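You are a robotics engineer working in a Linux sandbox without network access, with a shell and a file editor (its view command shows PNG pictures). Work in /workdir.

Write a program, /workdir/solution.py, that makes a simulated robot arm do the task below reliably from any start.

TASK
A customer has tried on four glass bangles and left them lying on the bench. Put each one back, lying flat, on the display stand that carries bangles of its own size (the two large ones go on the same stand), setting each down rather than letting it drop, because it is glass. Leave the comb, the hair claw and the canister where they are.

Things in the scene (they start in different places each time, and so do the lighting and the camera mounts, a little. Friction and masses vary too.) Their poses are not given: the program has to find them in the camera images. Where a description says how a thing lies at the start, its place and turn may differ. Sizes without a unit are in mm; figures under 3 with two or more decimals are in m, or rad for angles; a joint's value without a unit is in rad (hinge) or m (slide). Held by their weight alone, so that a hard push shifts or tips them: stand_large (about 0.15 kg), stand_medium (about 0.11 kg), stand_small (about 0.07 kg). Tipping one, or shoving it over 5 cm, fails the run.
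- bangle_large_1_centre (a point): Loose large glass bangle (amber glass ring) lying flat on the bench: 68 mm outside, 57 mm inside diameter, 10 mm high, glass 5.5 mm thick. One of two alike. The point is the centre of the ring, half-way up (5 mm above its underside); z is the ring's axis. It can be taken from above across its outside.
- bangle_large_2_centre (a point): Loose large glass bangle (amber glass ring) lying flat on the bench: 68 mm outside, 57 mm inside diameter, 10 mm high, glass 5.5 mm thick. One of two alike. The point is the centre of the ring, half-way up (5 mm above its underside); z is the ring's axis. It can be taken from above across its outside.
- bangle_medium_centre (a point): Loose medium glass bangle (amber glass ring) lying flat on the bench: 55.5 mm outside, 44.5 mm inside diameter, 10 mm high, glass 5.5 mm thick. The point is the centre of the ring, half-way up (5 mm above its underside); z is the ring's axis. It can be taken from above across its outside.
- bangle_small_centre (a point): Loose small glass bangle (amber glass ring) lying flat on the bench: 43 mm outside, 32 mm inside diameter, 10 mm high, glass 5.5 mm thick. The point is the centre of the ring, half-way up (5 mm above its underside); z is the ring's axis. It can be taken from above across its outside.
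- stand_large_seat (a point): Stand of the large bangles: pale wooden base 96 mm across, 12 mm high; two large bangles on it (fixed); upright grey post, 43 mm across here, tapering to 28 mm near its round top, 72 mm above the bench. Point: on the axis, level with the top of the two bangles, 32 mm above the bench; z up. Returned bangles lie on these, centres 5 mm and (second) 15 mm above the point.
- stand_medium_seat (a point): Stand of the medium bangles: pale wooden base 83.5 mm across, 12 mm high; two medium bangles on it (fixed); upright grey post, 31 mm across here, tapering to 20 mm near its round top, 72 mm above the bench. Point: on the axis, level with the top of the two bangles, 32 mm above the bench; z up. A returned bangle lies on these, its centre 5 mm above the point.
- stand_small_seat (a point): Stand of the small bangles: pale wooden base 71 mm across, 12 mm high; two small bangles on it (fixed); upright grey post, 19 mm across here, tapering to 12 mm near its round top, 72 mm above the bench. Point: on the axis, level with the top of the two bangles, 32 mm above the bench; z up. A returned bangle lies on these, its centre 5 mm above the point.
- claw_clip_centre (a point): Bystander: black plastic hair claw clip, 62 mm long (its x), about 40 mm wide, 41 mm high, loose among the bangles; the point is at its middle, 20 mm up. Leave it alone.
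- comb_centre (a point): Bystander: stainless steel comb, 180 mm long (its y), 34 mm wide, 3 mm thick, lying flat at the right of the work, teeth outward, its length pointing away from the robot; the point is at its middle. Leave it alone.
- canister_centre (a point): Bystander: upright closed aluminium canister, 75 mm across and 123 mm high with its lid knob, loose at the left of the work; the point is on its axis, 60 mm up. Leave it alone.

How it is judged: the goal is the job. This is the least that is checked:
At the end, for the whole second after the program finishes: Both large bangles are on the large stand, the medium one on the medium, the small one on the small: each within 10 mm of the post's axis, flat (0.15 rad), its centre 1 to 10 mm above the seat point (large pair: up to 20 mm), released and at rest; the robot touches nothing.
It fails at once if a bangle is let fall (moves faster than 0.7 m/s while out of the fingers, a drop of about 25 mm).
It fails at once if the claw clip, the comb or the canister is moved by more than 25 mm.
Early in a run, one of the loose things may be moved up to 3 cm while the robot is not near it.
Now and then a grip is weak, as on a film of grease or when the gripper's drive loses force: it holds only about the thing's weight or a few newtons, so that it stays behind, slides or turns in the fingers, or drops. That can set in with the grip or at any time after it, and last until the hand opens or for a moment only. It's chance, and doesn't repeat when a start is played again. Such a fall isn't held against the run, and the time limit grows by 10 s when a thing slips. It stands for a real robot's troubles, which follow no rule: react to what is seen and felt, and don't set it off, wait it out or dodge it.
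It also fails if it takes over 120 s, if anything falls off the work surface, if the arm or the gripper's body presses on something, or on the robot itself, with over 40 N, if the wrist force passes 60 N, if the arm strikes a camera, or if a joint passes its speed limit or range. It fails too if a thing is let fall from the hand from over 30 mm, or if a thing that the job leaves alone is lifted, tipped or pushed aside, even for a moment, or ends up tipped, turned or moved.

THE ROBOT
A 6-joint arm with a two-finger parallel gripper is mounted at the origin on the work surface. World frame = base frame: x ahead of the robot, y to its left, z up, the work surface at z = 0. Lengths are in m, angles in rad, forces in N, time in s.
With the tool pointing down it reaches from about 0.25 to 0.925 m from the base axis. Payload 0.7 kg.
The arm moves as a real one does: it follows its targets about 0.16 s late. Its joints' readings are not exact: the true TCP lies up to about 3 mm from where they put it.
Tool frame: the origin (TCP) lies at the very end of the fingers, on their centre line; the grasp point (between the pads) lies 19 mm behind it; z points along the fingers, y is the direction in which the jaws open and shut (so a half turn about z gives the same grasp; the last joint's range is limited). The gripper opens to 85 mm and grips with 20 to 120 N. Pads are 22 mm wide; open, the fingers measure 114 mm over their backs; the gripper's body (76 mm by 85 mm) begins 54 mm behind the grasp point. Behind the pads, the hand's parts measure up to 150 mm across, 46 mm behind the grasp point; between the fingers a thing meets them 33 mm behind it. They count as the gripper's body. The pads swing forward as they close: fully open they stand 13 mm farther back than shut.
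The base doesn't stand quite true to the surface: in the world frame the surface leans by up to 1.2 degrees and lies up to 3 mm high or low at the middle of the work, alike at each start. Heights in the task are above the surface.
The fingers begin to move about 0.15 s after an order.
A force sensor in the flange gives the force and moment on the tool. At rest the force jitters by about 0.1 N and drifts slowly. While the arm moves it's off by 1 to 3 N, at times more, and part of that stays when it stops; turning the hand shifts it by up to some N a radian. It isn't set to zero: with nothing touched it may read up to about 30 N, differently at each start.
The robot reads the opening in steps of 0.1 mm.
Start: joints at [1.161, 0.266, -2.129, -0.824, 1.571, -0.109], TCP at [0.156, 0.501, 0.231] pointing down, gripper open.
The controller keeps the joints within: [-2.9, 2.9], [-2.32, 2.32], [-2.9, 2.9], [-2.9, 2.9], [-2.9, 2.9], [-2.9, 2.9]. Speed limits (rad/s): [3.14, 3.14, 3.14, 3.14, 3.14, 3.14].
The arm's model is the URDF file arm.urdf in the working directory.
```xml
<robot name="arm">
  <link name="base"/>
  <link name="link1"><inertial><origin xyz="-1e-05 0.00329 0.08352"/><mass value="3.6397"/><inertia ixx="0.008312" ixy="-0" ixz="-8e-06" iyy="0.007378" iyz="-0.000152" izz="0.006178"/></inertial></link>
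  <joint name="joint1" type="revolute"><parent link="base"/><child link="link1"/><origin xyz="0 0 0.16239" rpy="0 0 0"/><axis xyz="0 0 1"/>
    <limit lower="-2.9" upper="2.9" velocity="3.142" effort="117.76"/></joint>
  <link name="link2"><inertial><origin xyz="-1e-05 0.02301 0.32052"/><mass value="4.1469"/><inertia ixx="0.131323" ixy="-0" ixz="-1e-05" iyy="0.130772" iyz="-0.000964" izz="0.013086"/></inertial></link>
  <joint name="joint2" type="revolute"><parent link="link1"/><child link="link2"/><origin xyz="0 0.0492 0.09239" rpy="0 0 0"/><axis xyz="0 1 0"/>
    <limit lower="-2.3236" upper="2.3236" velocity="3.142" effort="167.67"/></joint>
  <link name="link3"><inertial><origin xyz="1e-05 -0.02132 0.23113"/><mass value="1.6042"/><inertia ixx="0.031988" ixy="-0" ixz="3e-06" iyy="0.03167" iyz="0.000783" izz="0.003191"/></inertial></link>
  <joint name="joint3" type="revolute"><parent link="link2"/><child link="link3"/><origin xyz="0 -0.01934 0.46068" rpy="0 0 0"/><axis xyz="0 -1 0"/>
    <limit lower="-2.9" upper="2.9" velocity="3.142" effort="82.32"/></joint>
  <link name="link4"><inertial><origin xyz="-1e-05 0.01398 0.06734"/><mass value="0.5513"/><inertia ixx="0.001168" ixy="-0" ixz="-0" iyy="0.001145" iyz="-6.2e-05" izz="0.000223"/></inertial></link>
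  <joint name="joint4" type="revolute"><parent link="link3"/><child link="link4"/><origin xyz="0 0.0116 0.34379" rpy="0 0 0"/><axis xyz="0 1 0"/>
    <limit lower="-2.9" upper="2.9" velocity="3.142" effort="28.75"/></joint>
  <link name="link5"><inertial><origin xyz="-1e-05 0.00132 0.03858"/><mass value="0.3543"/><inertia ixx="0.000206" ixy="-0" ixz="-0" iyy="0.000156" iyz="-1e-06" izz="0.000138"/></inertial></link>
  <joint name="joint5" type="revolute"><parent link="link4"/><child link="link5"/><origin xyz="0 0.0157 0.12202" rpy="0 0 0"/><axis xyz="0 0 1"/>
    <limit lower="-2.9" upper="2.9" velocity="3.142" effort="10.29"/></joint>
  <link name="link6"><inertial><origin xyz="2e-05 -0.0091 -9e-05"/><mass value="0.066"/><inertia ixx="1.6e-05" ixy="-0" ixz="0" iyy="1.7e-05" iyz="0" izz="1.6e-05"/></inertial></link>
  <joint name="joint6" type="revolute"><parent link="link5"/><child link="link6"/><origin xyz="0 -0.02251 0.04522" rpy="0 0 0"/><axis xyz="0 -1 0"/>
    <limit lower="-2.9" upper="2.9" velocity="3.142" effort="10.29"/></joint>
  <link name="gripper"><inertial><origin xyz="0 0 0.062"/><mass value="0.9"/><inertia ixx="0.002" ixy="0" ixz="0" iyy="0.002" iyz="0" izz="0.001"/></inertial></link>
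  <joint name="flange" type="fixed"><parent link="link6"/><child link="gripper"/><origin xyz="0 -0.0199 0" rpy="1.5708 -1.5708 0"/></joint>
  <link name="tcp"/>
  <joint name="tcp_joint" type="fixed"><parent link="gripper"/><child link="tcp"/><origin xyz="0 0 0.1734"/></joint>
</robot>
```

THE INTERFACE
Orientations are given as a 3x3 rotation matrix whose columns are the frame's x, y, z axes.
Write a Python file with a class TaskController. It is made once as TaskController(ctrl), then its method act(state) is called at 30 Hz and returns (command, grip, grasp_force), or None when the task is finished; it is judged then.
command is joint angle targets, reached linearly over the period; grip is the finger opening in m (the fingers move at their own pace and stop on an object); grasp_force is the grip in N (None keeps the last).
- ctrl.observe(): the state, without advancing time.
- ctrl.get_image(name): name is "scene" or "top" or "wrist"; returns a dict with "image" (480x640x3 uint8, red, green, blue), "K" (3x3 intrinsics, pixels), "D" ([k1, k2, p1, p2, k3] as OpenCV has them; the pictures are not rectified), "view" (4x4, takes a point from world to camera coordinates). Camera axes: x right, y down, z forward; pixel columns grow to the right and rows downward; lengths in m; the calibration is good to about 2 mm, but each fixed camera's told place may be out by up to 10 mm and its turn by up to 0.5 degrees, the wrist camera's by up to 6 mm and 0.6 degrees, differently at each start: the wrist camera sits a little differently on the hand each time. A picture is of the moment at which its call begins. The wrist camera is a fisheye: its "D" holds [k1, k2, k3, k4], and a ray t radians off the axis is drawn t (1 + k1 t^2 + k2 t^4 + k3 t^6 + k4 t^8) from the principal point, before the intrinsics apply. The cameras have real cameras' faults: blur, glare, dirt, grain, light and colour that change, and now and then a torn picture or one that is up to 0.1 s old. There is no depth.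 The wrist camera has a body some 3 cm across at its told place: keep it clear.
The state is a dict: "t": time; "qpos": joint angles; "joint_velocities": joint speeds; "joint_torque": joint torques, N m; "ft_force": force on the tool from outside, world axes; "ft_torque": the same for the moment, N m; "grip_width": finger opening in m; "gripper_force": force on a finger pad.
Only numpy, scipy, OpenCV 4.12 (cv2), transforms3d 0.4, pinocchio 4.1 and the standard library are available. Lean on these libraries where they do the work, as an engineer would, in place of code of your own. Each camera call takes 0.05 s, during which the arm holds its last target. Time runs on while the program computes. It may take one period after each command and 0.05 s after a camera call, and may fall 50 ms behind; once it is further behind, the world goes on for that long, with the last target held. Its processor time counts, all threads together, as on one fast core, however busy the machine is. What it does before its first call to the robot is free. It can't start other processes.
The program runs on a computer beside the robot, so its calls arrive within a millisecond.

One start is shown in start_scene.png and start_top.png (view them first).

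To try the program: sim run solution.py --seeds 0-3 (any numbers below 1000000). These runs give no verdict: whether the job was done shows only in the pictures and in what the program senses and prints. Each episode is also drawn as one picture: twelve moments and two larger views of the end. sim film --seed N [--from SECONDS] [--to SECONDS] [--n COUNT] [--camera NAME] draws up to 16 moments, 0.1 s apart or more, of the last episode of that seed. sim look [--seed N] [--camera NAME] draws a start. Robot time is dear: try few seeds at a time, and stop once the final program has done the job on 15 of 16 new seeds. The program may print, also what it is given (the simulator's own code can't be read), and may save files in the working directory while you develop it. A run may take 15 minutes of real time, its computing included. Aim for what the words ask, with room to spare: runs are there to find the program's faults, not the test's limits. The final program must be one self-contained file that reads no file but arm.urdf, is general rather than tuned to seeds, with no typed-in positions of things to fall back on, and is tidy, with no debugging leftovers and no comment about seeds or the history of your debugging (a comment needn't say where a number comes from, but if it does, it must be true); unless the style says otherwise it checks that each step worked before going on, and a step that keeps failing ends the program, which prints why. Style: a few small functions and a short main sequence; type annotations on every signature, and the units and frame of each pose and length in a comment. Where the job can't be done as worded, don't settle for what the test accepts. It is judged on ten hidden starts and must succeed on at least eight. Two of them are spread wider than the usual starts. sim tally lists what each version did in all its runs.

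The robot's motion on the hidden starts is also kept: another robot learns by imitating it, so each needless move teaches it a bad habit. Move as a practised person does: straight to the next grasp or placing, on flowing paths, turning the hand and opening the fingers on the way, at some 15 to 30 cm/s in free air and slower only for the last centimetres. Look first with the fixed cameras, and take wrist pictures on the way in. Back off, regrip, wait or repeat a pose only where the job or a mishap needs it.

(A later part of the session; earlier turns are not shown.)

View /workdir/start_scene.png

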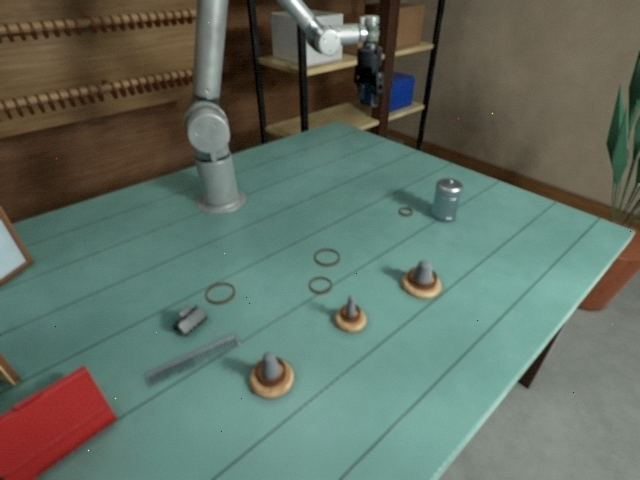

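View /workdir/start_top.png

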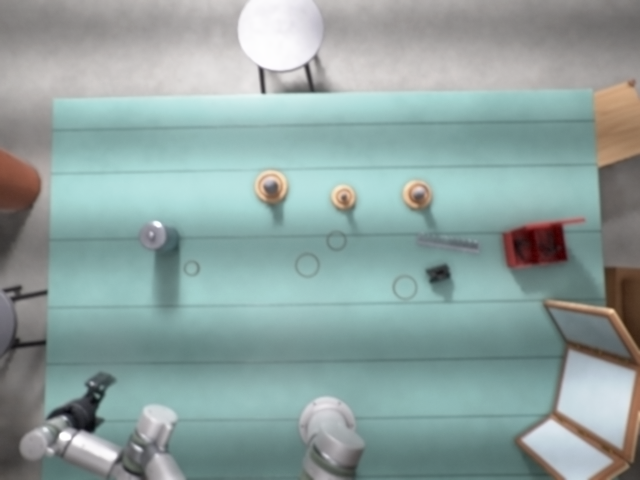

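View /workdir/pics/film_61_109.png

View /workdir/o1.png

```bash
cd /workdir && sed -n 1,430p solution.py
```

```bash
cd /workdir && sed -n 430,900p solution.py; ls
```

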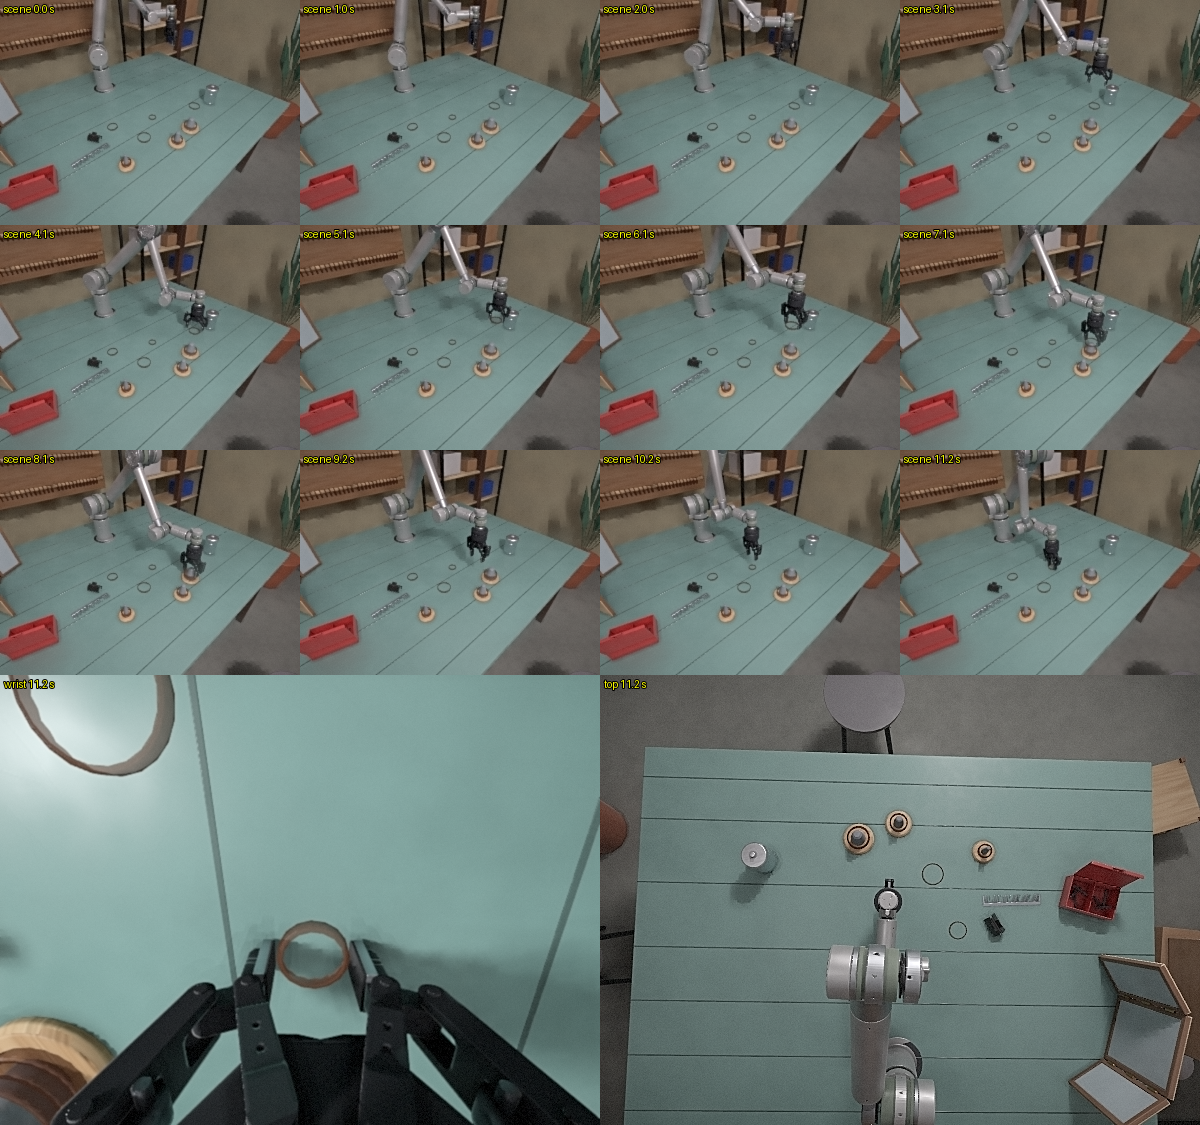

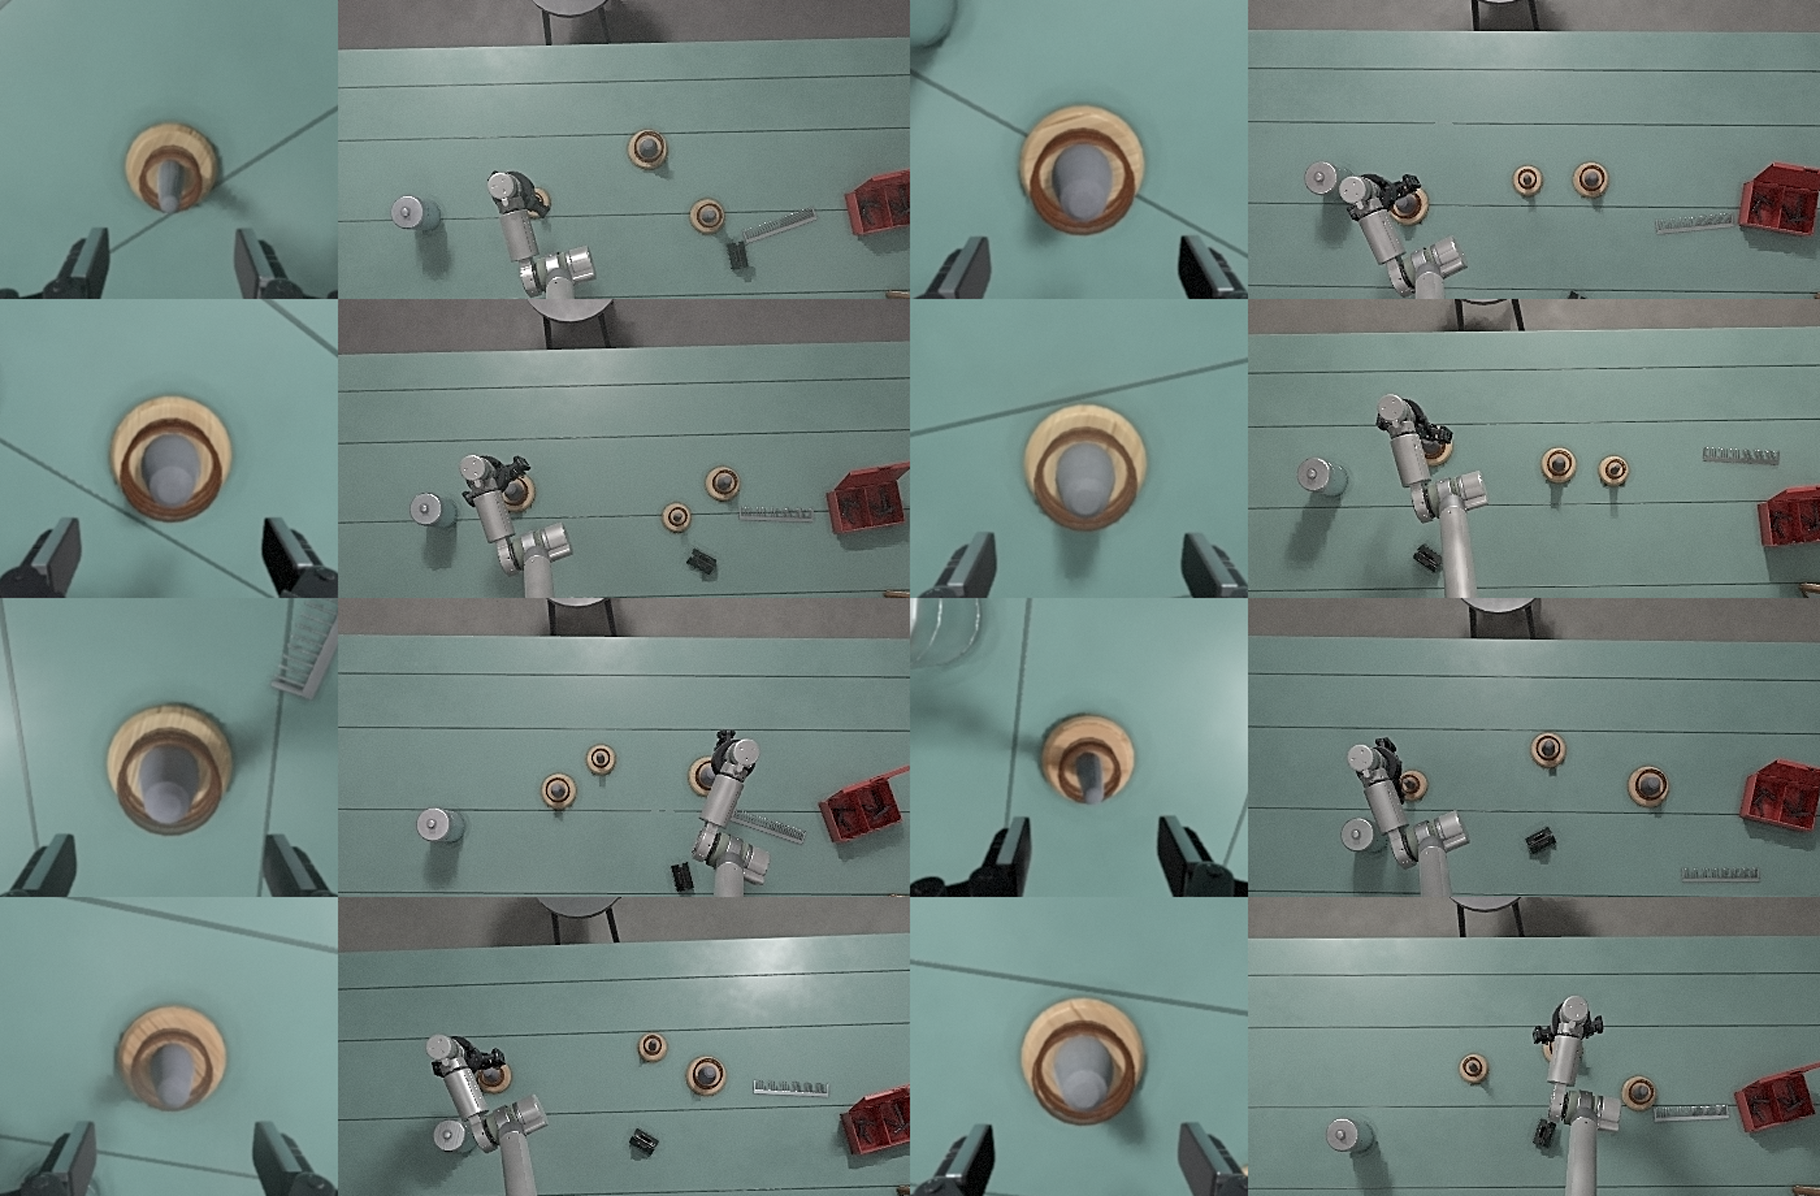

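```text
"""Put four glass bangles back on the stands of their sizes.

The fixed cameras give the layout; the wrist camera, calibrated on the finger pads, steers each approach;
the force sensor tells when a bangle is seated.

Units are m, rad, s and N. Positions are in the world frame unless a comment says otherwise.
A hand pose is [x, y, z, yaw, lean_x, lean_y]: the TCP, the heading of the tool's x axis (the camera's side)
and the tool's lean from straight down as a world rotation vector.
The hand frame is the tool frame turned over: origin at the TCP, x to the camera's side, z up the fingers.
"""
import itertools
from collections import deque
from dataclasses import dataclass, field, replace
from typing import Any, Callable, Generator, Optional

import cv2
import numpy as np
import pinocchio as pin
from scipy import ndimage
from scipy.optimize import least_squares

Array = np.ndarray
Picture = dict[str, Any]
Steps = Generator[None, None, Any]  # yields once per control period
Outline = Callable[[Array], tuple[Array, Array]]  # parameters -> pixels on an edge, pixels just ahead along it

cv2.setNumThreads(1)

# The things (m; heights above the bench).
RADIUS = {"large": 0.034, "medium": 0.02775, "small": 0.0215}  # outside of a bangle
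BANGLES = ("large", "large", "medium", "small")
BANGLE_HEIGHT, BASE_HEIGHT = 0.010, 0.012
BASE_MARGIN = 0.014  # a stand's base reaches this far beyond its bangles
GLASS_ROUNDING, BASE_ROUNDING = (0.00275, 0.005), (0.003, 0.004)  # half axes of the rims' sections: across, up
BLUR_MARGIN = 0.0002  # a thin ring looks this much wider than it is
SEAT_Z, POST_Z = 0.032, 0.072
CANISTER_RADIUS, LID_Z = 0.0375, 0.11
BENCH_LOW, BENCH_HIGH = np.array([0.2, -0.6]), np.array([0.9, 0.64])  # corners (x, y) of the area searched

# The motion.
PERIOD = 1 / 30
SPEED, RISE_SPEED, CREEP_SPEED = 0.28, 0.2, 0.008  # m/s
ACCELERATION, JOINT_SPEED = 1.3, 2.0  # m/s^2, rad/s
POSE_SCALE = np.array([1, 1, 1, 0.15, 0.15, 0.15])  # m of travel per unit of each part of a hand pose
CRUISE_Z, CRUISE_Z_BY_TALL = 0.105, 0.145  # TCP heights that clear the posts, and the canister
REACH = (0.3, 0.92)  # from the base axis, at bench height
KEEP_OUT = 0.36  # paths skirt the base axis by this much, where the elbow would fold up
MAX_LEAN = 0.66  # of the hand, rad: beyond it the forearm comes near the bench
TIP_GAP = 0.0015  # fingertips above the bench once shut on a bangle
JAW_PLAY = 0.008  # gap between each open pad and the bangle
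GRIP_FORCE = 25.0
BUMP_FORCE, TOUCH_FORCE = 8.0, 2.5
TRIES = 6
TURN_OVER = np.diag([1.0, -1.0, -1.0, 1.0])  # between the tool frame and the hand frame


class Mishap(Exception):
    """A step went wrong in a way that another try may mend."""


class Failure(Exception):
    """The job cannot be finished."""


@dataclass(eq=False)
class Thing:
    size: str
    centre: Array  # world, m: a bangle's centre, or the point where a stand's axis meets the bench
    lean: Array = field(default_factory=lambda: np.zeros(2))  # of its axis: world rotation vector (x, y), rad
    fallen: bool = False  # so it may lean on something


@dataclass
class Layout:
    bangles: list[Thing]  # those not yet returned
    stands: dict[str, Thing]
    tall: Array  # world (x, y) points of tall things, m
    clutter: Array  # rows as find_clutter gives them


# ---------------------------------------------------------------- pictures

def project(picture: Picture, points: Array) -> Array:
    """Pixels of points (m, in the frame that the picture's view starts from)."""
    view, matrix, k = picture["view"], picture["K"], picture["D"]
    local = points @ view[:3, :3].T + view[:3, 3]
    off_axis = np.hypot(local[..., 0], local[..., 1]) + 1e-12
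    if len(k) == 4:
        angle = np.arctan2(off_axis, local[..., 2])
        gain = angle * np.polyval([*k[::-1], 1], angle ** 2) / off_axis
    else:
        gain = np.polyval([k[4], k[1], k[0], 1], (off_axis / local[..., 2]) ** 2) / local[..., 2]
    return local[..., :2] * gain[..., None] * np.diag(matrix)[:2] + matrix[:2, 2]


def camera_place(picture: Picture) -> Array:
    """The camera's position (m, in the frame that the picture's view starts from)."""
    return np.linalg.inv(picture["view"])[:3, 3]


def sample(image: Array, pixels: Array) -> Array:
    return cv2.remap(image, pixels.astype(np.float32), None, cv2.INTER_LINEAR, borderMode=cv2.BORDER_REPLICATE)


class Plan:
    """A picture redrawn on the level plane at height z, between the corners low and high (world, m)."""

    def __init__(self, picture: Picture, low: Array, high: Array, z: float, step: float = 0.002) -> None:
        axes = np.arange(low[0], high[0], step), np.arange(low[1], high[1], step), [z]
        self.step = step
        self.points = np.stack(np.meshgrid(*axes, indexing="ij"), axis=-1)[:, :, 0]
        self.log_colour = np.log(sample(picture["image"], project(picture, self.points)).astype(np.float32) + 8)

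    def channel(self, red: float, green: float, blue: float) -> Array:
        return cv2.GaussianBlur(self.log_colour @ np.float32([red, green, blue]), (0, 0), 0.002 / self.step)

    def at(self, layer: Array, offset: Array) -> Array:
        """The layer's values at an offset (world x, y, m) from each point."""
        return np.roll(layer, -np.round(offset / self.step).astype(int), axis=(0, 1))

    def distance(self, point: Array) -> Array:
        """The level distance (m) of each point from a world point."""
        return np.hypot(self.points[..., 0] - point[0], self.points[..., 1] - point[1])

    def peak(self, score: Array) -> tuple[Array, float]:
        """The point (world, m) with the highest score, and that score."""
        index = np.unravel_index(score.argmax(), score.shape)
        return self.points[index].copy(), float(score[index])


def directions(count: int) -> Array:
    """Unit vectors (x, y) evenly spread round a circle."""
    angle = np.arange(count) * 2 * np.pi / count
    return np.column_stack([np.cos(angle), np.sin(angle)])


def bangle_score(plan: Plan, size: str) -> Array:
    """Per point, up to 1: how much of a thin amber circle of this size surrounds it."""
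    teal, score = plan.channel(-1, 1, 1), 0
    for u in directions(24)[:12]:
        ridge = np.tanh((np.minimum(plan.at(teal, 0.008 * u), plan.at(teal, -0.008 * u)) - teal) / 0.05)
        reach = (RADIUS[size] - 0.002) * u
        score = score + plan.at(ridge, reach) + plan.at(ridge, -reach)
    return score / 24


def disc_score(plan: Plan, layer: Array, radius: float) -> Array:
    """Per point, up to 1: how much of the rim of a disc (radius in m), bright in the layer, surrounds it."""
    score = 0
    for u in directions(24)[:12]:
        edge = np.tanh((plan.at(layer, -0.004 * u) - plan.at(layer, 0.004 * u)) / 0.2)
        score = score + plan.at(edge, radius * u) - plan.at(edge, -radius * u)
    return score / 24


def stand_score(plan: Plan, size: str) -> Array:
    """The wooden base is both redder and yellower than the bench."""
    radius = RADIUS[size] + BASE_MARGIN
    return np.minimum(disc_score(plan, plan.channel(1, 0, -1), radius),
                      disc_score(plan, plan.channel(0, 2, -2), radius))


def fuse(top: Array, scene: Array) -> Array:
    """Join the fixed cameras' scores, which may be some cm apart, keeping the top camera's peaks if it has any."""
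    slack = np.ones((31, 31), np.uint8)
    return (cv2.dilate(top, slack) + cv2.dilate(scene, slack) + np.maximum(top, 0.5 * scene)) / 3


def find_stands(top: Plan, scene: Plan) -> dict[str, Thing]:
    scores = {size: fuse(stand_score(top, size), stand_score(scene, size)) for size in RADIUS}
    any_size, spots = np.max(list(scores.values()), axis=0), []
    for _ in RADIUS:
        spot, score = top.peak(any_size)
        if score < 0.2:
            raise Mishap("fewer than three stands are in sight")
        any_size[top.distance(spot) < 0.075] = -1
        spots.append({size: top.peak(np.where(top.distance(spot) < 0.012, scores[size], -1)) for size in RADIUS})
    sizes = max(itertools.permutations(RADIUS), key=lambda order: sum(s[k][1] for s, k in zip(spots, order)))
    return {size: Thing(size, spot[size][0] * [1, 1, 0]) for spot, size in zip(spots, sizes)}


def find_bangles(top: Plan, scene: Plan, stands: dict[str, Thing]) -> list[Thing]:
    """The loose bangles, clearest first."""
    off_stands = np.all([top.distance(s.centre) > RADIUS[s.size] + 0.02 for s in stands.values()], axis=0)
    scores = {size: fuse(bangle_score(top, size) * off_stands, bangle_score(scene, size) * off_stands)
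              for size in RADIUS}
    wanted, found = list(BANGLES), []
    while wanted:
        size = max(wanted, key=lambda k: scores[k].max())
        centre, score = top.peak(scores[size])
        if score < 0.35:
            raise Mishap(f"a {size} bangle is not in sight")
        wanted.remove(size)
        found.append(Thing(size, centre))
        for layer in scores.values():
            layer[top.distance(centre) < 0.045] = -1
    return found


def find_tall(picture: Picture, top: Plan, stands: dict[str, Thing]) -> Array:
    """World (x, y) points, in m, of what the hand's body could hit: the canister's pale lid and the red box."""
    lids = Plan(picture, BENCH_LOW * [1, 0], BENCH_HIGH, LID_Z)
    score = disc_score(lids, lids.channel(1, 0, 0), CANISTER_RADIUS)
    red = top.channel(1, -1, 0) > 0.3
    for stand in stands.values():
        score[lids.distance(stand.centre) < 0.07] = -1
        red[top.distance(stand.centre) < 0.07] = False
    lid = lids.peak(score)[0][:2] + CANISTER_RADIUS * directions(24)
    return np.vstack([lid, top.points[::4, ::4, :2][red[::4, ::4]]])


def find_clutter(plan: Plan) -> Array:
    """Rows [x, y, doubt] (world, m) of all that is not bare bench. Faint marks, which may be mere shadows,
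    have a doubt: they count as that much farther from the fingers than they are."""
    coarse = cv2.resize(plan.log_colour, None, fx=plan.step / 0.02, fy=plan.step / 0.02, interpolation=cv2.INTER_AREA)
    bench = cv2.resize(ndimage.median_filter(coarse, size=(9, 9, 1), mode="mirror"), plan.points.shape[1::-1])
    change = cv2.GaussianBlur(plan.log_colour - bench, (0, 0), 0.002 / plan.step)
    redder, darker = change[..., 0] - change[..., 1], -change[..., 1]
    plain = (redder > 0.11) | (darker > 0.8)
    speck = cv2.getStructuringElement(cv2.MORPH_ELLIPSE, (11, 11))
    faint = cv2.morphologyEx(np.uint8((redder > 0.04) | (darker > 0.07)), cv2.MORPH_OPEN, speck) > 0
    return np.column_stack([plan.points[plain | faint][:, :2], np.where(plain, 0, 0.012)[plain | faint]])


def survey(top_picture: Picture, scene_picture: Picture) -> Layout:
    top, scene = (Plan(p, BENCH_LOW, BENCH_HIGH, BANGLE_HEIGHT / 2) for p in (top_picture, scene_picture))
    stands = find_stands(top, scene)
    return Layout(find_bangles(top, scene, stands), stands, find_tall(top_picture, top, stands), find_clutter(top))


# ---------------------------------------------------------------- outlines in the wrist picture

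def edge_normals(pixels: Array, ahead: Array) -> Array:
    along = (ahead - pixels) / np.linalg.norm(ahead - pixels, axis=1, keepdims=True)
    return np.column_stack([along[:, 1], -along[:, 0]])


def fit_outline(layer: Array, outline: Outline, guess: Array, spread: Array,
                reaches: tuple[int, ...]) -> tuple[Array, float]:
    """Fit the outline of something darker than its surroundings, seeking edges within each reach (pixels) in turn.
    Spread is the guess's uncertainty. Returns the parameters and the share of the outline that lies on an edge."""
    def misses(x: Array) -> Array:
        return np.sum((outline(x)[0] - edges) * normals, axis=1)

    fit = guess
    for reach in reaches:
        pixels, ahead = outline(fit)
        normals, steps = edge_normals(pixels, ahead), np.arange(-reach - 1, reach + 1.1, 0.5)
        slope = np.gradient(sample(layer, pixels[:, None] + steps[:, None] * normals[:, None]), 0.5, axis=1)
        best = slope[:, 1:-1].argmax(axis=1) + 1
        before, peak, after = (slope[np.arange(len(best)), best + i] for i in (-1, 0, 1))
        seen = (peak > 0.006) & (peak > before) & (peak > after)
        fraction = seen * (after - before) / np.maximum(2 * peak - before - after, 1e-9) / 4
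        edges = pixels + normals * (steps[best] + fraction)[:, None]
        for _ in range(2):
            weights = seen / np.sqrt(1 + (misses(fit) / (0.4 * reach)) ** 2)
            fit = least_squares(lambda x: np.r_[weights * misses(x), (x - guess) / spread], fit,
                                x_scale=spread, method="lm", ftol=1e-2).x
    return fit, float(np.mean(seen & (np.abs(misses(fit)) < 1.5)))


def tip_setback(opening: float) -> float:
    """How far the fingertips stand behind the TCP at an opening (both m): the pads swing on links."""
    return 0.0572 - np.sqrt(0.0575 ** 2 - (opening / 2 - 0.0057) ** 2)


def pad_edges(opening: float) -> tuple[Array, Array]:
    """Points on the rounded pads' silhouette as the wrist camera sees it, and points just ahead (tool frame, m)."""
    corners = np.array([[[8.2, 5.8, 0], [8.2, 1.8, 0]], [[7, 0.9, 0], [-7, 0.9, 0]], [[-11, 0.6, -4], [-11, 0.6, -24]]])
    lines = np.linspace(corners[:, 0], corners[:, 1], 10) / 1000 + [0, opening / 2, -tip_setback(opening)]
    points, step = lines.reshape(-1, 3), np.tile(lines[1] - lines[0], (10, 1))
    mirror = np.array([1, -1, 1])
    return np.vstack([points, points * mirror]), np.vstack([points - step, (points + step) * mirror])


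def calibrate_wrist(picture: Picture, tool: Array, opening: float) -> Array:
    """The 4x4 correction to the wrist camera's told view that puts the pads where they are seen."""
    def correction(x: Array) -> Array:
        return pin.SE3(pin.exp3(x[3:]), x[:3]).homogeneous

    def outline(x: Array) -> tuple[Array, Array]:
        corrected = dict(picture, view=correction(x) @ view)
        return project(corrected, points), project(corrected, ahead)

    view, (points, ahead) = picture["view"] @ tool, pad_edges(opening)
    green = cv2.GaussianBlur(picture["image"][..., 1].astype(np.float32), (0, 0), 1)
    green /= green.mean()
    shifts = np.mgrid[-8:8.1:0.8, -8:8.1:0.8, -6:6.1:2].reshape(3, -1).T / 1000  # camera frame
    pixels = project(dict(picture, view=view), points + (shifts @ view[:3, :3])[:, None])
    across = 2 * edge_normals(*outline(np.zeros(6)))
    contrast = np.tanh((sample(green, pixels + across) - sample(green, pixels - across)) / 0.2)
    guess = np.r_[shifts[contrast.sum(axis=1).argmax()], 0, 0, 0]
    fit, share = fit_outline(green, outline, guess, np.repeat([0.005, 0.005], 3), (4, 3, 2))
    if share < 0.6:
        raise Mishap("the finger pads cannot be made out in the wrist picture")
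    return correction(fit)


def leaning(lean: Array) -> Array:
    """The rotation matrix of a lean (world rotation vector x, y, rad)."""
    return pin.exp3(np.array([lean[0], lean[1], 0.0]))


def lean_of(axis: Array) -> Array:
    """The lean that turns straight up into a unit vector."""
    return np.array([-axis[1], axis[0]]) / np.sinc(np.arccos(min(axis[2], 1.0)) / np.pi)


def rim_outline(picture: Picture, guess: Array, radius: float, rounding: tuple[float, float]) -> Outline:
    """The silhouette of a rounded rim (m), as a function of [x, y, z of its centre, lean_x, lean_y] near a guess."""
    def outline(x: Array) -> tuple[Array, Array]:
        pixels = project(picture, rim @ leaning(x[3:]).T + x[:3])
        return pixels, pixels + np.roll(pixels, 1, axis=0) - np.roll(pixels, -1, axis=0)

    eye = leaning(guess[3:]).T @ (camera_place(picture) - guess[:3])
    outward, (across, up) = directions(64), rounding
    grazing = np.arctan2(up * (outward @ eye[:2] - radius), across * eye[2])
    rim = np.column_stack([outward * (radius - across * (1 - np.cos(grazing)))[:, None], -up * np.sin(grazing)])
    return outline


def glass_layer(picture: Picture) -> Array:
    """A layer in which amber glass is darker than both bench and wood."""
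    return cv2.GaussianBlur(np.log(picture["image"].astype(np.float32) + 8) @ np.float32([-1, 1, 1]), (0, 0), 1)


def fit_bangle(picture: Picture, layer: Array, bangle: Thing, may_lean: bool) -> tuple[float, Thing]:
    """Refine a guess at a bangle's pose, right to a few mm. Returns the share of its outline seen, and the pose."""
    guess, spread = np.r_[bangle.centre, bangle.lean], np.repeat([0.01, 0.2 if may_lean else 0.001], [3, 2])
    outline = rim_outline(picture, guess, RADIUS[bangle.size] + BLUR_MARGIN, GLASS_ROUNDING)
    fit, share = fit_outline(layer, outline, guess, spread, (9, 4, 2))
    return share, replace(bangle, centre=fit[:3], lean=fit[3:])


def best_fit(picture: Picture, guesses: list[Thing], may_lean: bool,
             plausible: Callable[[Thing], bool]) -> Optional[Thing]:
    """The best plausible fit from several guesses; a good one ends the search."""
    layer, best_share, best = glass_layer(picture), 0.6, None
    for guess in guesses:
        share, bangle = fit_bangle(picture, layer, guess, may_lean)
        if share > best_share and plausible(bangle):
            best_share, best = share, bangle
        if best_share > 0.85:
            break
    return best


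def surroundings(picture: Picture, centre: Array, height: float = 0.0) -> Plan:
    """The plan round a point (world, m), at a height above it."""
    return Plan(picture, centre - 0.12, centre + 0.12, centre[2] + height)


def best_near(plan: Plan, score: Array, centre: Array) -> Array:
    """The best match (world, m) within a few cm of where a thing is thought to be."""
    distance = plan.distance(centre)
    return plan.peak(np.where(distance < 0.06, score - 2 * distance, -1))[0]


def sight_bangle(picture: Picture, bangle: Thing) -> Optional[Thing]:
    """A loose bangle as a wrist picture shows it near its expected pose, or None."""
    def low_enough(seen: Thing) -> bool:
        return abs(seen.centre[2] - bangle.centre[2]) < (0.02 if bangle.fallen else 0.012)

    if np.linalg.norm(bangle.lean) > 0.1:
        return best_fit(picture, [bangle], True, low_enough)
    plan = surroundings(picture, bangle.centre)
    guess = replace(bangle, centre=best_near(plan, bangle_score(plan, bangle.size), bangle.centre), lean=np.zeros(2))
    if bangle.fallen:
        guesses = [guess] + [replace(guess, lean=0.25 * u) for u in directions(8)]
        seen = best_fit(picture, guesses, True, low_enough)
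        if seen and np.linalg.norm(seen.lean) > 0.12:
            return seen
    return best_fit(picture, [guess], False, low_enough)


def sight_turned(picture: Picture, held: Thing) -> Optional[Thing]:
    """The bangle in the fingers, if it has plainly turned there. Picture and poses are in the hand frame."""
    guesses = [replace(held, lean=held.lean + [0, turn]) for turn in (0, 0.25, -0.25, 0.5, -0.5)]
    seen = best_fit(picture, guesses, True, lambda fit: np.linalg.norm(fit.centre - held.centre) < 0.005)
    if seen is None or np.linalg.norm(seen.lean - held.lean) < 0.2:
        return None
    return replace(held, lean=np.clip(seen.lean, -MAX_LEAN, MAX_LEAN))


def sight_stand(picture: Picture, stand: Thing) -> Optional[Thing]:
    """A stand as a wrist picture shows it near its expected place, or None."""
    base, stack = (surroundings(picture, stand.centre, z) for z in (BASE_HEIGHT / 2, SEAT_Z - BANGLE_HEIGHT))
    score = stand_score(base, stand.size) + 0.5 * bangle_score(stack, stand.size)
    guess = np.r_[best_near(base, score, stand.centre), 0, 0]
    colour = picture["image"].astype(np.float32)
    layer = cv2.GaussianBlur(colour @ np.float32([-1, 0.5, 0.5]), (0, 0), 1) / colour.mean()
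    outline = rim_outline(picture, guess, RADIUS[stand.size] + BASE_MARGIN, BASE_ROUNDING)
    fit, share = fit_outline(layer, outline, guess, np.repeat([0.01, 0.001], [3, 2]), (9, 4, 2))
    foot = fit[:3] - [0, 0, BASE_HEIGHT / 2]
    return Thing(stand.size, foot) if share > 0.55 and abs(foot[2]) < 0.016 else None


def seat(stand: Thing, level: int) -> Array:
    """Where a bangle's centre lies (world, m) on top of a number of returned ones."""
    return stand.centre + [0, 0, SEAT_Z + BANGLE_HEIGHT * (level + 0.5)]


def is_seated(picture: Picture, stand: Thing, level: int) -> bool:
    """Whether a bangle lies on the seat: its far rim then stands out above the stack, perhaps a little off centre."""
    def share(centre: Array) -> float:
        guess = np.r_[centre, 0, 0]
        whole = rim_outline(picture, guess, RADIUS[stand.size], GLASS_ROUNDING)
        spread = np.repeat([0.002, 0.0005], [3, 2])
        return fit_outline(layer, lambda x: tuple(part[far] for part in whole(x)), guess, spread, (4, 2))[1]

    layer, to_eye = glass_layer(picture), (camera_place(picture) - stand.centre)[:2]
    far = directions(64) @ to_eye < 0
    offsets = [np.zeros(2)] + [0.004 * u for u in directions(12) if u @ to_eye < 0.3 * np.linalg.norm(to_eye)]
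    return any(share(seat(stand, level) + np.r_[offset, 0]) > 0.55 for offset in offsets)


def find_propped(picture: Picture, size: str, stand: Thing) -> Optional[Thing]:
    """A bangle that leans on a stand: tries the poses round it against the picture's thin dark lines."""
    def stature(angle: float) -> float:
        """Height (m) of the centre above the lowest point."""
        return RADIUS[size] * np.sin(angle) + BANGLE_HEIGHT / 2 * np.cos(angle)

    def plausible(bangle: Thing) -> bool:
        offset, angle = bangle.centre - stand.centre, np.linalg.norm(bangle.lean)
        glass = sample(lines, project(picture, bangle.centre + middle[None] @ leaning(bangle.lean).T))
        rests = 0.12 < angle < 2 * MAX_LEAN and -0.006 < offset[2] - stature(angle) < 0.045
        touches = 0.012 < np.hypot(*offset[:2]) < RADIUS[stand.size] + BASE_MARGIN + RADIUS[size] * np.cos(angle)
        return rests and touches and glass.mean() > 0.68

    lines = np.tanh(cv2.morphologyEx(glass_layer(picture), cv2.MORPH_BLACKHAT, np.ones((17, 17), np.uint8)) / 0.2)
```

```text
    lines = np.tanh(cv2.morphologyEx(glass_layer(picture), cv2.MORPH_BLACKHAT, np.ones((17, 17), np.uint8)) / 0.2)
    for level in (-2, -1, 0):
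        stack = seat(stand, level) + np.pad(directions(32), ((0, 0), (0, 1))) * (RADIUS[stand.size] - 0.002)
        cv2.polylines(lines, [np.int32(project(picture, stack))], True, 0.5, 9)
    middle = np.pad(directions(24), ((0, 0), (0, 1))) * (RADIUS[size] - 0.002)
    out, foot = np.mgrid[0.014:0.085:0.004, 0:0.04:0.012].reshape(2, -1)  # from the axis, and above the bench
    trials = []
    for u in directions(48):
        best = (-1.0, None)
        for angle, twist in itertools.product(np.arange(0.2, 2 * MAX_LEAN, 0.13), (-0.3, 0, 0.3)):
            lean = angle * (np.cos(twist) * np.array([-u[1], u[0]]) + np.sin(twist) * u)
            centres = stand.centre + np.column_stack([np.outer(out, u), foot + stature(angle)])
            score = sample(lines, project(picture, centres[:, None] + middle @ leaning(lean).T)).mean(axis=1)
            if score.max() > best[0]:
                best = score.max(), Thing(size, centres[score.argmax()], lean, fallen=True)
        trials.append(best)
    trials.sort(key=lambda trial: -trial[0])
    return best_fit(picture, [bangle for _, bangle in trials[:8]], True, plausible)


class Track:
    """Keeps a thing's pose up to date from wrist pictures. Two sightings must agree, as a picture may be stale."""

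    def __init__(self, thing: Thing, sight: Callable[[Picture, Thing], Optional[Thing]]) -> None:
        self.thing, self.sight = thing, sight
        self.sightings: list[Thing] = []
        self.sure, self.pictures = False, 0

    def update(self, picture: Picture) -> bool:
        """True if the picture bears out an earlier one."""
        self.pictures += 1
        seen = self.sight(picture, self.thing)
        if seen is None:
            return False
        self.sightings.append(seen)
        agreeing = [s for s in self.sightings
                    if np.linalg.norm(s.centre - seen.centre) < 0.003 and np.linalg.norm(s.lean - seen.lean) < 0.1]
        if len(agreeing) > 1 or not self.sure:
            weights = 2.0 ** np.arange(len(agreeing))
            self.thing.centre = np.average([s.centre for s in agreeing], axis=0, weights=weights)
            self.thing.lean = np.average([s.lean for s in agreeing], axis=0, weights=weights)
            self.sure = len(agreeing) > 1
        return len(agreeing) > 1

    def floor(self, hover: float) -> float:
        """The lowest the TCP may go (m): the hover height, until the thing is made out."""
        if not self.sure and self.pictures > 12:
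            raise Mishap("the wrist camera cannot make out the target")
        return -np.inf if self.sure else hover


# ---------------------------------------------------------------- planning

def box_distance(points: Array, low: tuple[float, float], high: tuple[float, float]) -> Array:
    """Distances (m) of points (x, y) from the rectangle between two corners, all in one frame."""
    return np.linalg.norm(np.maximum(np.maximum(np.subtract(low, points), points - high), 0), axis=-1)


def clearance(yaw: float, bangle: Thing, clutter: Array, tall: Array) -> float:
    """Room (m) at a grasp: from the open fingers to the clutter, and from hand and camera to tall things."""
    to_hand = pin.exp3(np.array([0, 0, yaw]))[:2, :2]
    radius, local = RADIUS[bangle.size], (tall - bangle.centre[:2]) @ to_hand
    body = np.min([box_distance(local, (-0.04, -0.08), (0.04, 0.08)), box_distance(local, (0, -0.03), (0.11, 0.03))])
    fingers = box_distance(np.abs((clutter[:, :2] - bangle.centre[:2]) @ to_hand),
                           (0, radius), (0.014, radius + JAW_PLAY + 0.015))
    off_level = abs(bangle.lean @ to_hand[:, 0])  # a leaning bangle is taken across its level diameter
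    return float(np.min(fingers + clutter[:, 2], initial=min(body - 0.01, 0.025 - 0.25 * off_level)))


def bearing(point: Array) -> float:
    """The angle (rad) of a world point or direction about the base axis."""
    return float(np.arctan2(point[1], point[0]))


def choose_yaw(pose: Array, bangle: Thing, clutter: Array, tall: Array, enough: float) -> float:
    """The yaw with enough room (m), or the most room, that asks least turning of the wrist from the given pose."""
    distance = np.linalg.norm(clutter[:, :2] - bangle.centre[:2], axis=1) - RADIUS[bangle.size]
    clutter = clutter[(distance > 0.005) & (distance < 0.05)]
    unturned = pose[3] - bearing(pose) + bearing(bangle.centre)
    yaws = unturned + np.arange(-40, 41) * 0.09
    yaws = yaws[np.abs(yaws - bearing(bangle.centre)) < 1.75]
    return max(yaws, key=lambda yaw: min(clearance(yaw, bangle, clutter, tall), enough)
               - 0.003 * abs(yaw - unturned))


def outlines(things: list[Thing], margin: float) -> Array:
    """Clutter rows for the rims of things whose radius is their bangle size's plus a margin (m)."""
    rims = [thing.centre[:2] + directions(48) * (RADIUS[thing.size] + margin) for thing in things]
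    return np.pad(np.reshape(rims, (-1, 2)), ((0, 0), (0, 1)))


def shortest_order(start: Array, layout: Layout) -> list[Thing]:
    """The bangles in the order that makes the path from a hand pose shortest."""
    def length(order: tuple[Thing, ...]) -> float:
        stops = [start[:3]] + [t.centre for bangle in order for t in (bangle, layout.stands[bangle.size])]
        return float(np.linalg.norm(np.diff(stops, axis=0), axis=1).sum())

    return list(min(itertools.permutations(layout.bangles), key=length))


def cruise_height(start: Array, end: Array, tall: Array) -> float:
    """The TCP's height (m) for travel between two points."""
    passing = np.linalg.norm(np.linspace(start[:2], end[:2], 30)[:, None] - tall, axis=2).min()
    return CRUISE_Z_BY_TALL if passing < 0.095 else CRUISE_Z


# ---------------------------------------------------------------- the robot

def rotation(pose: Array) -> Array:
    """The hand frame's orientation in the world at a hand pose."""
    return leaning(pose[4:]) @ pin.exp3(np.array([0, 0, pose[3]]))


def pace(distance: float, limit: float) -> float:
    """The speed (m/s) from which the hand brakes gently to rest in a distance (m)."""
    return min(limit, np.sqrt(1.2 * distance + 0.05 ** 2) - 0.05)


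class Robot:
    """Holds the commands, turns wishes for the hand's motion into joint targets, and reads the sensors."""

    def __init__(self, ctrl: Any) -> None:
        self.ctrl = ctrl
        self.model = pin.buildModelFromUrdf("arm.urdf")
        self.data, self.tcp = self.model.createData(), self.model.getFrameId("tcp")
        self.state = ctrl.observe()
        self.joints, self.opening = np.array(self.state["qpos"]), 0.085
        tool = self.tool()
        self.pose = np.r_[tool[:3, 3], bearing(tool[:3, 0]), 0, 0]  # the commanded hand pose
        self.velocity = np.zeros(6)  # of the pose times POSE_SCALE, m/s
        self.lifts: deque[float] = deque(maxlen=10)  # recent upward forces on the tool, N
        self.wrist_correction, self.last_look = np.eye(4), -np.inf

    def sense(self, state: dict[str, Any]) -> None:
        self.state = state
        self.lifts.append(state["ft_force"][2])

    def tool(self) -> Array:
        """The measured tool frame in the world, 4x4."""
        pin.framesForwardKinematics(self.model, self.data, np.asarray(self.state["qpos"]))
        return self.data.oMf[self.tcp].homogeneous

    def push(self) -> float:
        """The rise in upward force (N) over the last third of a second, which the sensor's drift does not reach."""
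        return self.lifts[-1] - float(np.median(self.lifts))

    def may_look(self) -> bool:
        return self.state["t"] > self.last_look + 0.17

    def look(self) -> Picture:
        picture, self.last_look = self.ctrl.get_image("wrist"), self.state["t"]
        return dict(picture, view=self.wrist_correction @ picture["view"])

    def solve(self, pose: Array) -> Array:
        """Joint angles for a hand pose near the commanded one."""
        joints, goal = self.joints, pin.SE3(rotation(pose) @ TURN_OVER[:3, :3], pose[:3])
        for _ in range(3):
            jacobian = pin.computeFrameJacobian(self.model, self.data, joints, self.tcp)
            pin.framesForwardKinematics(self.model, self.data, joints)
            joints = joints + np.linalg.solve(jacobian, pin.log6(self.data.oMf[self.tcp].actInv(goal)).vector)
        return joints

    def drive(self, wish: Array) -> None:
        """Advance the command one period at a velocity (scaled pose, m/s), within the arm's limits."""
        change = wish - self.velocity
        self.velocity += change / max(1.0, np.linalg.norm(change) / (ACCELERATION * PERIOD))
        joints = self.solve(self.pose + self.velocity / POSE_SCALE * PERIOD)
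        self.velocity /= max(1.0, np.abs(joints - self.joints).max() / (JOINT_SPEED * PERIOD))
        self.pose = self.pose + self.velocity / POSE_SCALE * PERIOD
        self.joints = self.solve(self.pose)
        if np.any(np.abs(self.joints) > self.model.upperPositionLimit - 0.005):
            raise Failure("the target is out of the arm's reach")

    def steer(self, goal: Array, cruise: float, floor: float = -np.inf, sink_speed: float = RISE_SPEED) -> float:
        """One period along an arc to a hand pose: up to the cruise height, across, and down as the hand lines up,
        but not below the floor (TCP heights, m). Returns the distance left (m)."""
        gap = (goal - self.pose) * POSE_SCALE
        across = gap * [1, 1, 0, 1, 1, 1]
        distance, z = np.linalg.norm(across) + 1e-9, self.pose[2]
        aim = min(goal[2] + 7 * max(distance - 0.001, 0), np.clip(z, cruise, cruise + 0.3 * distance))
        aim = max(aim if distance > 0.012 else min(aim, z), goal[2], min(floor, z))
        wish = across / distance * pace(distance, SPEED) * (distance < 0.012 or z > min(aim, cruise) - 0.045)
        wish[2] = np.sign(aim - z) * pace(abs(aim - z), RISE_SPEED if aim > z else sink_speed)
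        outward = self.pose[:2] / np.linalg.norm(self.pose[:2])
        room = np.linalg.norm(self.pose[:2]) - min(KEEP_OUT, np.linalg.norm(goal[:2]) - 0.01)
        wish[:2] += outward * max(-wish[:2] @ outward - pace(max(room, 0), SPEED), 0)
        self.drive(wish / max(1.0, np.linalg.norm(wish) / SPEED))
        return float(np.linalg.norm(gap))

    def halt(self) -> None:
        """Stop pressing: command the height at which the hand is."""
        self.pose[2] = self.tool()[2, 3]
        self.velocity[:] = 0
        self.drive(np.zeros(6))

    def wait_for(self, done: Callable[[], bool], timeout: float) -> Steps:
        """Come to rest until something holds; False if it does not within the timeout (s)."""
        end = self.state["t"] + timeout
        while not done() and self.state["t"] < end:
            self.drive(np.zeros(6))
            yield
        return done()

    def move(self, goal: Array, cruise: float = CRUISE_Z) -> Steps:
        """Go to a hand pose and let the arm catch up with its command."""
        while self.steer(goal, cruise) > 0.002:
            yield
        yield from self.wait_for(lambda: np.linalg.norm(self.tool()[:3, 3] - self.pose[:3]) < 0.004, 0.5)

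    def rise(self, height: float = CRUISE_Z) -> Steps:
        """Stop, and go straight up until the TCP is at least at a height (m)."""
        yield from self.wait_for(lambda: not self.velocity.any(), 0.5)
        yield from self.move(np.r_[self.pose[:2], max(self.pose[2], height), self.pose[3:]])

    def release(self, size: str) -> Steps:
        self.opening = 2 * (RADIUS[size] + JAW_PLAY)
        if not (yield from self.wait_for(lambda: self.state["grip_width"] > self.opening - JAW_PLAY, 1.5)):
            raise Failure("the fingers do not open")

    def holds(self, size: str) -> bool:
        return self.opening < 2 * RADIUS[size] and abs(self.state["grip_width"] - 2 * RADIUS[size]) < 0.004


# ---------------------------------------------------------------- the job

def first_look(robot: Robot) -> Layout:
    """Calibrate the wrist camera and find everything."""
    for _ in range(TRIES):
        try:
            wrist, top, scene = (robot.ctrl.get_image(name) for name in ("wrist", "top", "scene"))
            robot.wrist_correction = calibrate_wrist(wrist, robot.tool(), robot.state["grip_width"])
            return survey(top, scene)
        except Mishap as mishap:
            reason = mishap
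    raise Failure(reason)


def grasp_pose(bangle: Thing, yaw: float) -> Array:
    """The hand pose at which the shut fingertips end just above the bangle's underside.
    The hand leans with the bangle; a steep lean is shared between taking it and setting it down."""
    depth = BANGLE_HEIGHT / 2 - TIP_GAP + tip_setback(2 * RADIUS[bangle.size])
    lean = bangle.lean * np.clip(0.3 / (np.linalg.norm(bangle.lean) + 1e-9), 0.5, 1)
    return np.r_[bangle.centre - leaning(lean)[:, 2] * depth, yaw, lean]


def seating_pose(centre: Array, held: Thing, yaw: float) -> Array:
    """The hand pose that brings a held bangle (hand frame) level to a centre (world, m)."""
    pose = np.r_[centre, yaw, -pin.exp3(np.array([0, 0, yaw]))[:2, :2] @ held.lean]
    pose[:3] -= rotation(pose) @ held.centre
    return pose


def reach(robot: Robot, bangle: Thing, layout: Layout) -> Steps:
    """Bring the open fingers down round a bangle, looking at it and at the room beside it on the way."""
    if not REACH[0] < np.linalg.norm(bangle.centre[:2]) < REACH[1]:
        raise Failure(f"the {bangle.size} bangle lies out of the arm's reach")
    others = np.vstack([outlines([b for b in layout.bangles if b is not bangle], 0),
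                        outlines(list(layout.stands.values()), BASE_MARGIN)])
    yaw = choose_yaw(robot.pose, bangle, np.vstack([layout.clutter, others]), layout.tall, 0.022)
    cruise, track = cruise_height(robot.pose, bangle.centre, layout.tall), Track(bangle, sight_bangle)
    while robot.steer(grasp_pose(bangle, yaw), cruise, track.floor(POST_Z + 0.01)) > 0.001:
        yield
        tcp, was_sure = robot.tool()[:3, 3], track.sure
        if tcp[2] > POST_Z:
            robot.opening = 2 * (RADIUS[bangle.size] + JAW_PLAY)
        if np.linalg.norm((tcp - bangle.centre)[:2]) > 0.055:
            continue
        if robot.push() > BUMP_FORCE:
            robot.halt()
            raise Mishap("the fingers met something on the way down")
        if robot.may_look() and (tcp[2] > bangle.centre[2] + 0.03 or not track.sure):
            picture = robot.look()
            if track.update(picture) and not was_sure:
                clutter = find_clutter(surroundings(picture, bangle.centre))
                yaw = choose_yaw(grasp_pose(bangle, yaw), bangle, clutter, layout.tall, 0.006)


def grip(robot: Robot, bangle: Thing) -> Steps:
    """Shut the fingers on a bangle. Returns it in the hand frame."""
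    robot.opening = 2 * RADIUS[bangle.size] - 0.012
    yield from robot.wait_for(lambda: robot.holds(bangle.size) and robot.state["gripper_force"] > GRIP_FORCE / 2, 0.8)
    if not robot.holds(bangle.size):
        raise Mishap("the fingers did not shut on the bangle")
    to_hand = np.linalg.inv(robot.tool() @ TURN_OVER)
    centre, axis = (to_hand @ np.r_[bangle.centre, 1])[:3], to_hand[:3, :3] @ leaning(bangle.lean)[:, 2]
    return replace(bangle, centre=centre * [1, 0, 1], lean=lean_of(axis) * [0, 1])  # the pads centre and square it


def set_down(robot: Robot, held: Thing, level: int, layout: Layout) -> Steps:
    """Carry the held bangle (hand frame) to its stand and lower it over the post until it is felt on its seat."""
    stand = layout.stands[held.size]
    yaw = choose_yaw(robot.pose, stand, np.empty((0, 3)), layout.tall, 0.022)
    cruise = cruise_height(robot.pose, stand.centre, layout.tall) + RADIUS[held.size] * held.fallen
    track, turned = Track(stand, sight_stand), Track(replace(held), lambda picture, _: sight_turned(picture, held))
    creeping = False
    while robot.holds(held.size):
        tcp, goal = robot.tool()[:3, 3], seating_pose(seat(stand, level), turned.thing if turned.sure else held, yaw)
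        near, above = np.linalg.norm((tcp - goal[:3])[:2]) < 0.06, tcp[2] - goal[2]
        if near and robot.push() > (TOUCH_FORCE if above < 0.006 else BUMP_FORCE):
            robot.halt()
            if above > 0.013:
                raise Mishap("the bangle met something above its seat")
            stand.centre[2] += np.clip(above, -0.003, 0.003)
            return
        if creeping and above < -0.007:  # in a weak grip it slides up the pads unfelt
            return
        if near and robot.may_look() and tcp[2] > POST_Z:
            picture = robot.look()
            track.update(picture)
            turned.update(dict(picture, view=picture["view"] @ robot.tool() @ TURN_OVER))
        if creeping:
            robot.drive(np.array([0, 0, -CREEP_SPEED, 0, 0, 0]))
        else:
            creeping = robot.steer(goal + [0, 0, 0.001, 0, 0, 0], cruise, track.floor(CRUISE_Z), 0.14) < 0.001
        yield
    raise Mishap("the bangle slipped out of the fingers")


def let_go(robot: Robot, stand: Thing, level: int) -> Steps:
    """Open the fingers and see, as the hand starts to rise, that the bangle stays on its seat."""
    yield from robot.release(stand.size)
    above = np.r_[robot.pose[:2], CRUISE_Z, robot.pose[3:]]
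    while not (robot.may_look() and is_seated(robot.look(), stand, level)):
        if robot.steer(above, CRUISE_Z) < 0.001:
            raise Mishap("the bangle is not seen on its seat")
        yield


def spot_loose(picture: Picture, bangle: Thing, hand: Array, layout: Layout) -> tuple[Array, float]:
    """The likeliest place (world, m) of a lost bangle in a picture, and its score. Near the hand is likelier."""
    plan, eye = Plan(picture, BENCH_LOW, BENCH_HIGH, BANGLE_HEIGHT / 2), camera_place(picture)
    score = bangle_score(plan, bangle.size) - 0.3 * plan.distance(hand)
    for stand in layout.stands.values():
        score[plan.distance(eye + (stand.centre - eye) * eye[2] / (eye[2] - 0.022)) < 0.03] = -1
    for other in layout.bangles:
        if other is not bangle and other.size == bangle.size:
            score[plan.distance(other.centre) < 0.045] = -1
    return plan.peak(score)


def find_lost(robot: Robot, bangle: Thing, level: int, lost_at: Array, layout: Layout) -> Optional[Thing]:
    """Where a lost bangle is, if a camera shows it: on the bench, against a stand, or on its seat (not fallen)."""
    wrist = robot.look()
    centre, score = spot_loose(wrist, bangle, lost_at, layout)
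    if score > 0.5:
        return Thing(bangle.size, centre, fallen=True)
    for stand in layout.stands.values():
        seen = np.linalg.norm((stand.centre - lost_at)[:2]) < 0.15 and sight_stand(wrist, stand)
        if seen and (propped := find_propped(wrist, bangle.size, seen)):
            return propped
        if seen and seen.size == bangle.size and is_seated(wrist, seen, level):
            return Thing(bangle.size, seat(seen, level))
    spots = [spot_loose(robot.ctrl.get_image(name), bangle, lost_at, layout) for name in ("scene", "top")]
    centre, score = max(spots, key=lambda spot: spot[1])
    return Thing(bangle.size, centre, fallen=True) if score > 0.4 else None


def watch(robot: Robot, find: Callable[[], Optional[Thing]]) -> Steps:
    """Look until two looks agree, since a fallen bangle may still bounce or roll. Returns what was found."""
    before = find()
    for _ in range(8):
        yield from robot.wait_for(robot.may_look, 1.0)
        now = find()
        if not (now or before) or (now and before and np.linalg.norm(now.centre - before.centre) < 0.004):
            return now
        before = now
    return None


def search(robot: Robot, bangle: Thing, level: int, layout: Layout) -> Steps:
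    """Look for a bangle that is not where it should be, from higher and then farther back while it is not seen.
    True if it has landed on its own seat; otherwise its pose is updated."""
    lost_at = robot.tool()[:3, 3]
    by_stand = any(np.linalg.norm((lost_at - stand.centre)[:2]) < 0.07 for stand in layout.stands.values())
    yield from robot.release(bangle.size)
    yield from robot.rise(CRUISE_Z if by_stand else 0.06)
    here = np.r_[robot.pose[:4], 0, 0]
    high = here + [0, 0, 0.1, 0, 0, 0]
    back = np.r_[high[:2] * max(0.4 / np.linalg.norm(high[:2]), 0.7), high[2:]]
    for vantage in (here, high, back):
        yield from robot.move(vantage)
        found = yield from watch(robot, lambda: find_lost(robot, bangle, level, lost_at, layout))
        if found:
            bangle.centre, bangle.lean, bangle.fallen = found.centre, found.lean, True
            return not found.fallen
    raise Failure(f"the {bangle.size} bangle is lost from sight")


def return_bangle(robot: Robot, bangle: Thing, layout: Layout) -> Steps:
    """Put one bangle on its stand, trying again after a mishap."""
    level = BANGLES.count(bangle.size) - sum(b.size == bangle.size for b in layout.bangles)
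    for _ in range(TRIES):
        try:
            if not robot.holds(bangle.size):
                yield from reach(robot, bangle, layout)
                held = yield from grip(robot, bangle)
            yield from set_down(robot, held, level, layout)
            yield from let_go(robot, layout.stands[bangle.size], level)
            return
        except Mishap as mishap:
            print(f"{robot.state['t']:.1f} s, {bangle.size} bangle: {mishap}")
        if robot.holds(bangle.size):
            yield from robot.rise()
        elif (yield from search(robot, bangle, level, layout)):
            return
    raise Failure(f"the {bangle.size} bangle is not back after {TRIES} tries")


def job(robot: Robot) -> Steps:
    layout = first_look(robot)
    for bangle in shortest_order(robot.pose, layout):
        yield from return_bangle(robot, bangle, layout)
        layout.bangles.remove(bangle)
    yield from robot.rise()
    print(f"{robot.state['t']:.1f} s: all bangles are back")


class TaskController:
    def __init__(self, ctrl: Any) -> None:
        self.robot = Robot(ctrl)
        self.steps = job(self.robot)

    def act(self, state: dict[str, Any]) -> Optional[tuple[Array, float, float]]:
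        self.robot.sense(state)
        try:
            next(self.steps)
        except StopIteration:
            return None
        except Failure as failure:
            print(f"Stopped: {failure}")
            return None
        return self.robot.joints, self.robot.opening, GRIP_FORCE
an.py
arm.urdf
data
dev.py
devtail.py
drop.py
droptail.py
ends.py
ex.py
fin1.txt
fin2.txt
fit.py
grab.py
he.npy
he.py
m.py
m_scene.png
m_top.png
m_wrist.png
o.png
o1.png
p1.py
p2.py
p3.py
p4.py
p5.py
p6.py
p7.py
pics
rings.pkl
run.txt
run2.txt
sdbg.py
solution.py
stage.py
stagetail.py
start_scene.png
start_top.png
t1.py
t10.py
t11.py
t2.py
t3.py
t4.py
t5.py
t6.py
t7.py
t8.py
t9.py
vis.py
```

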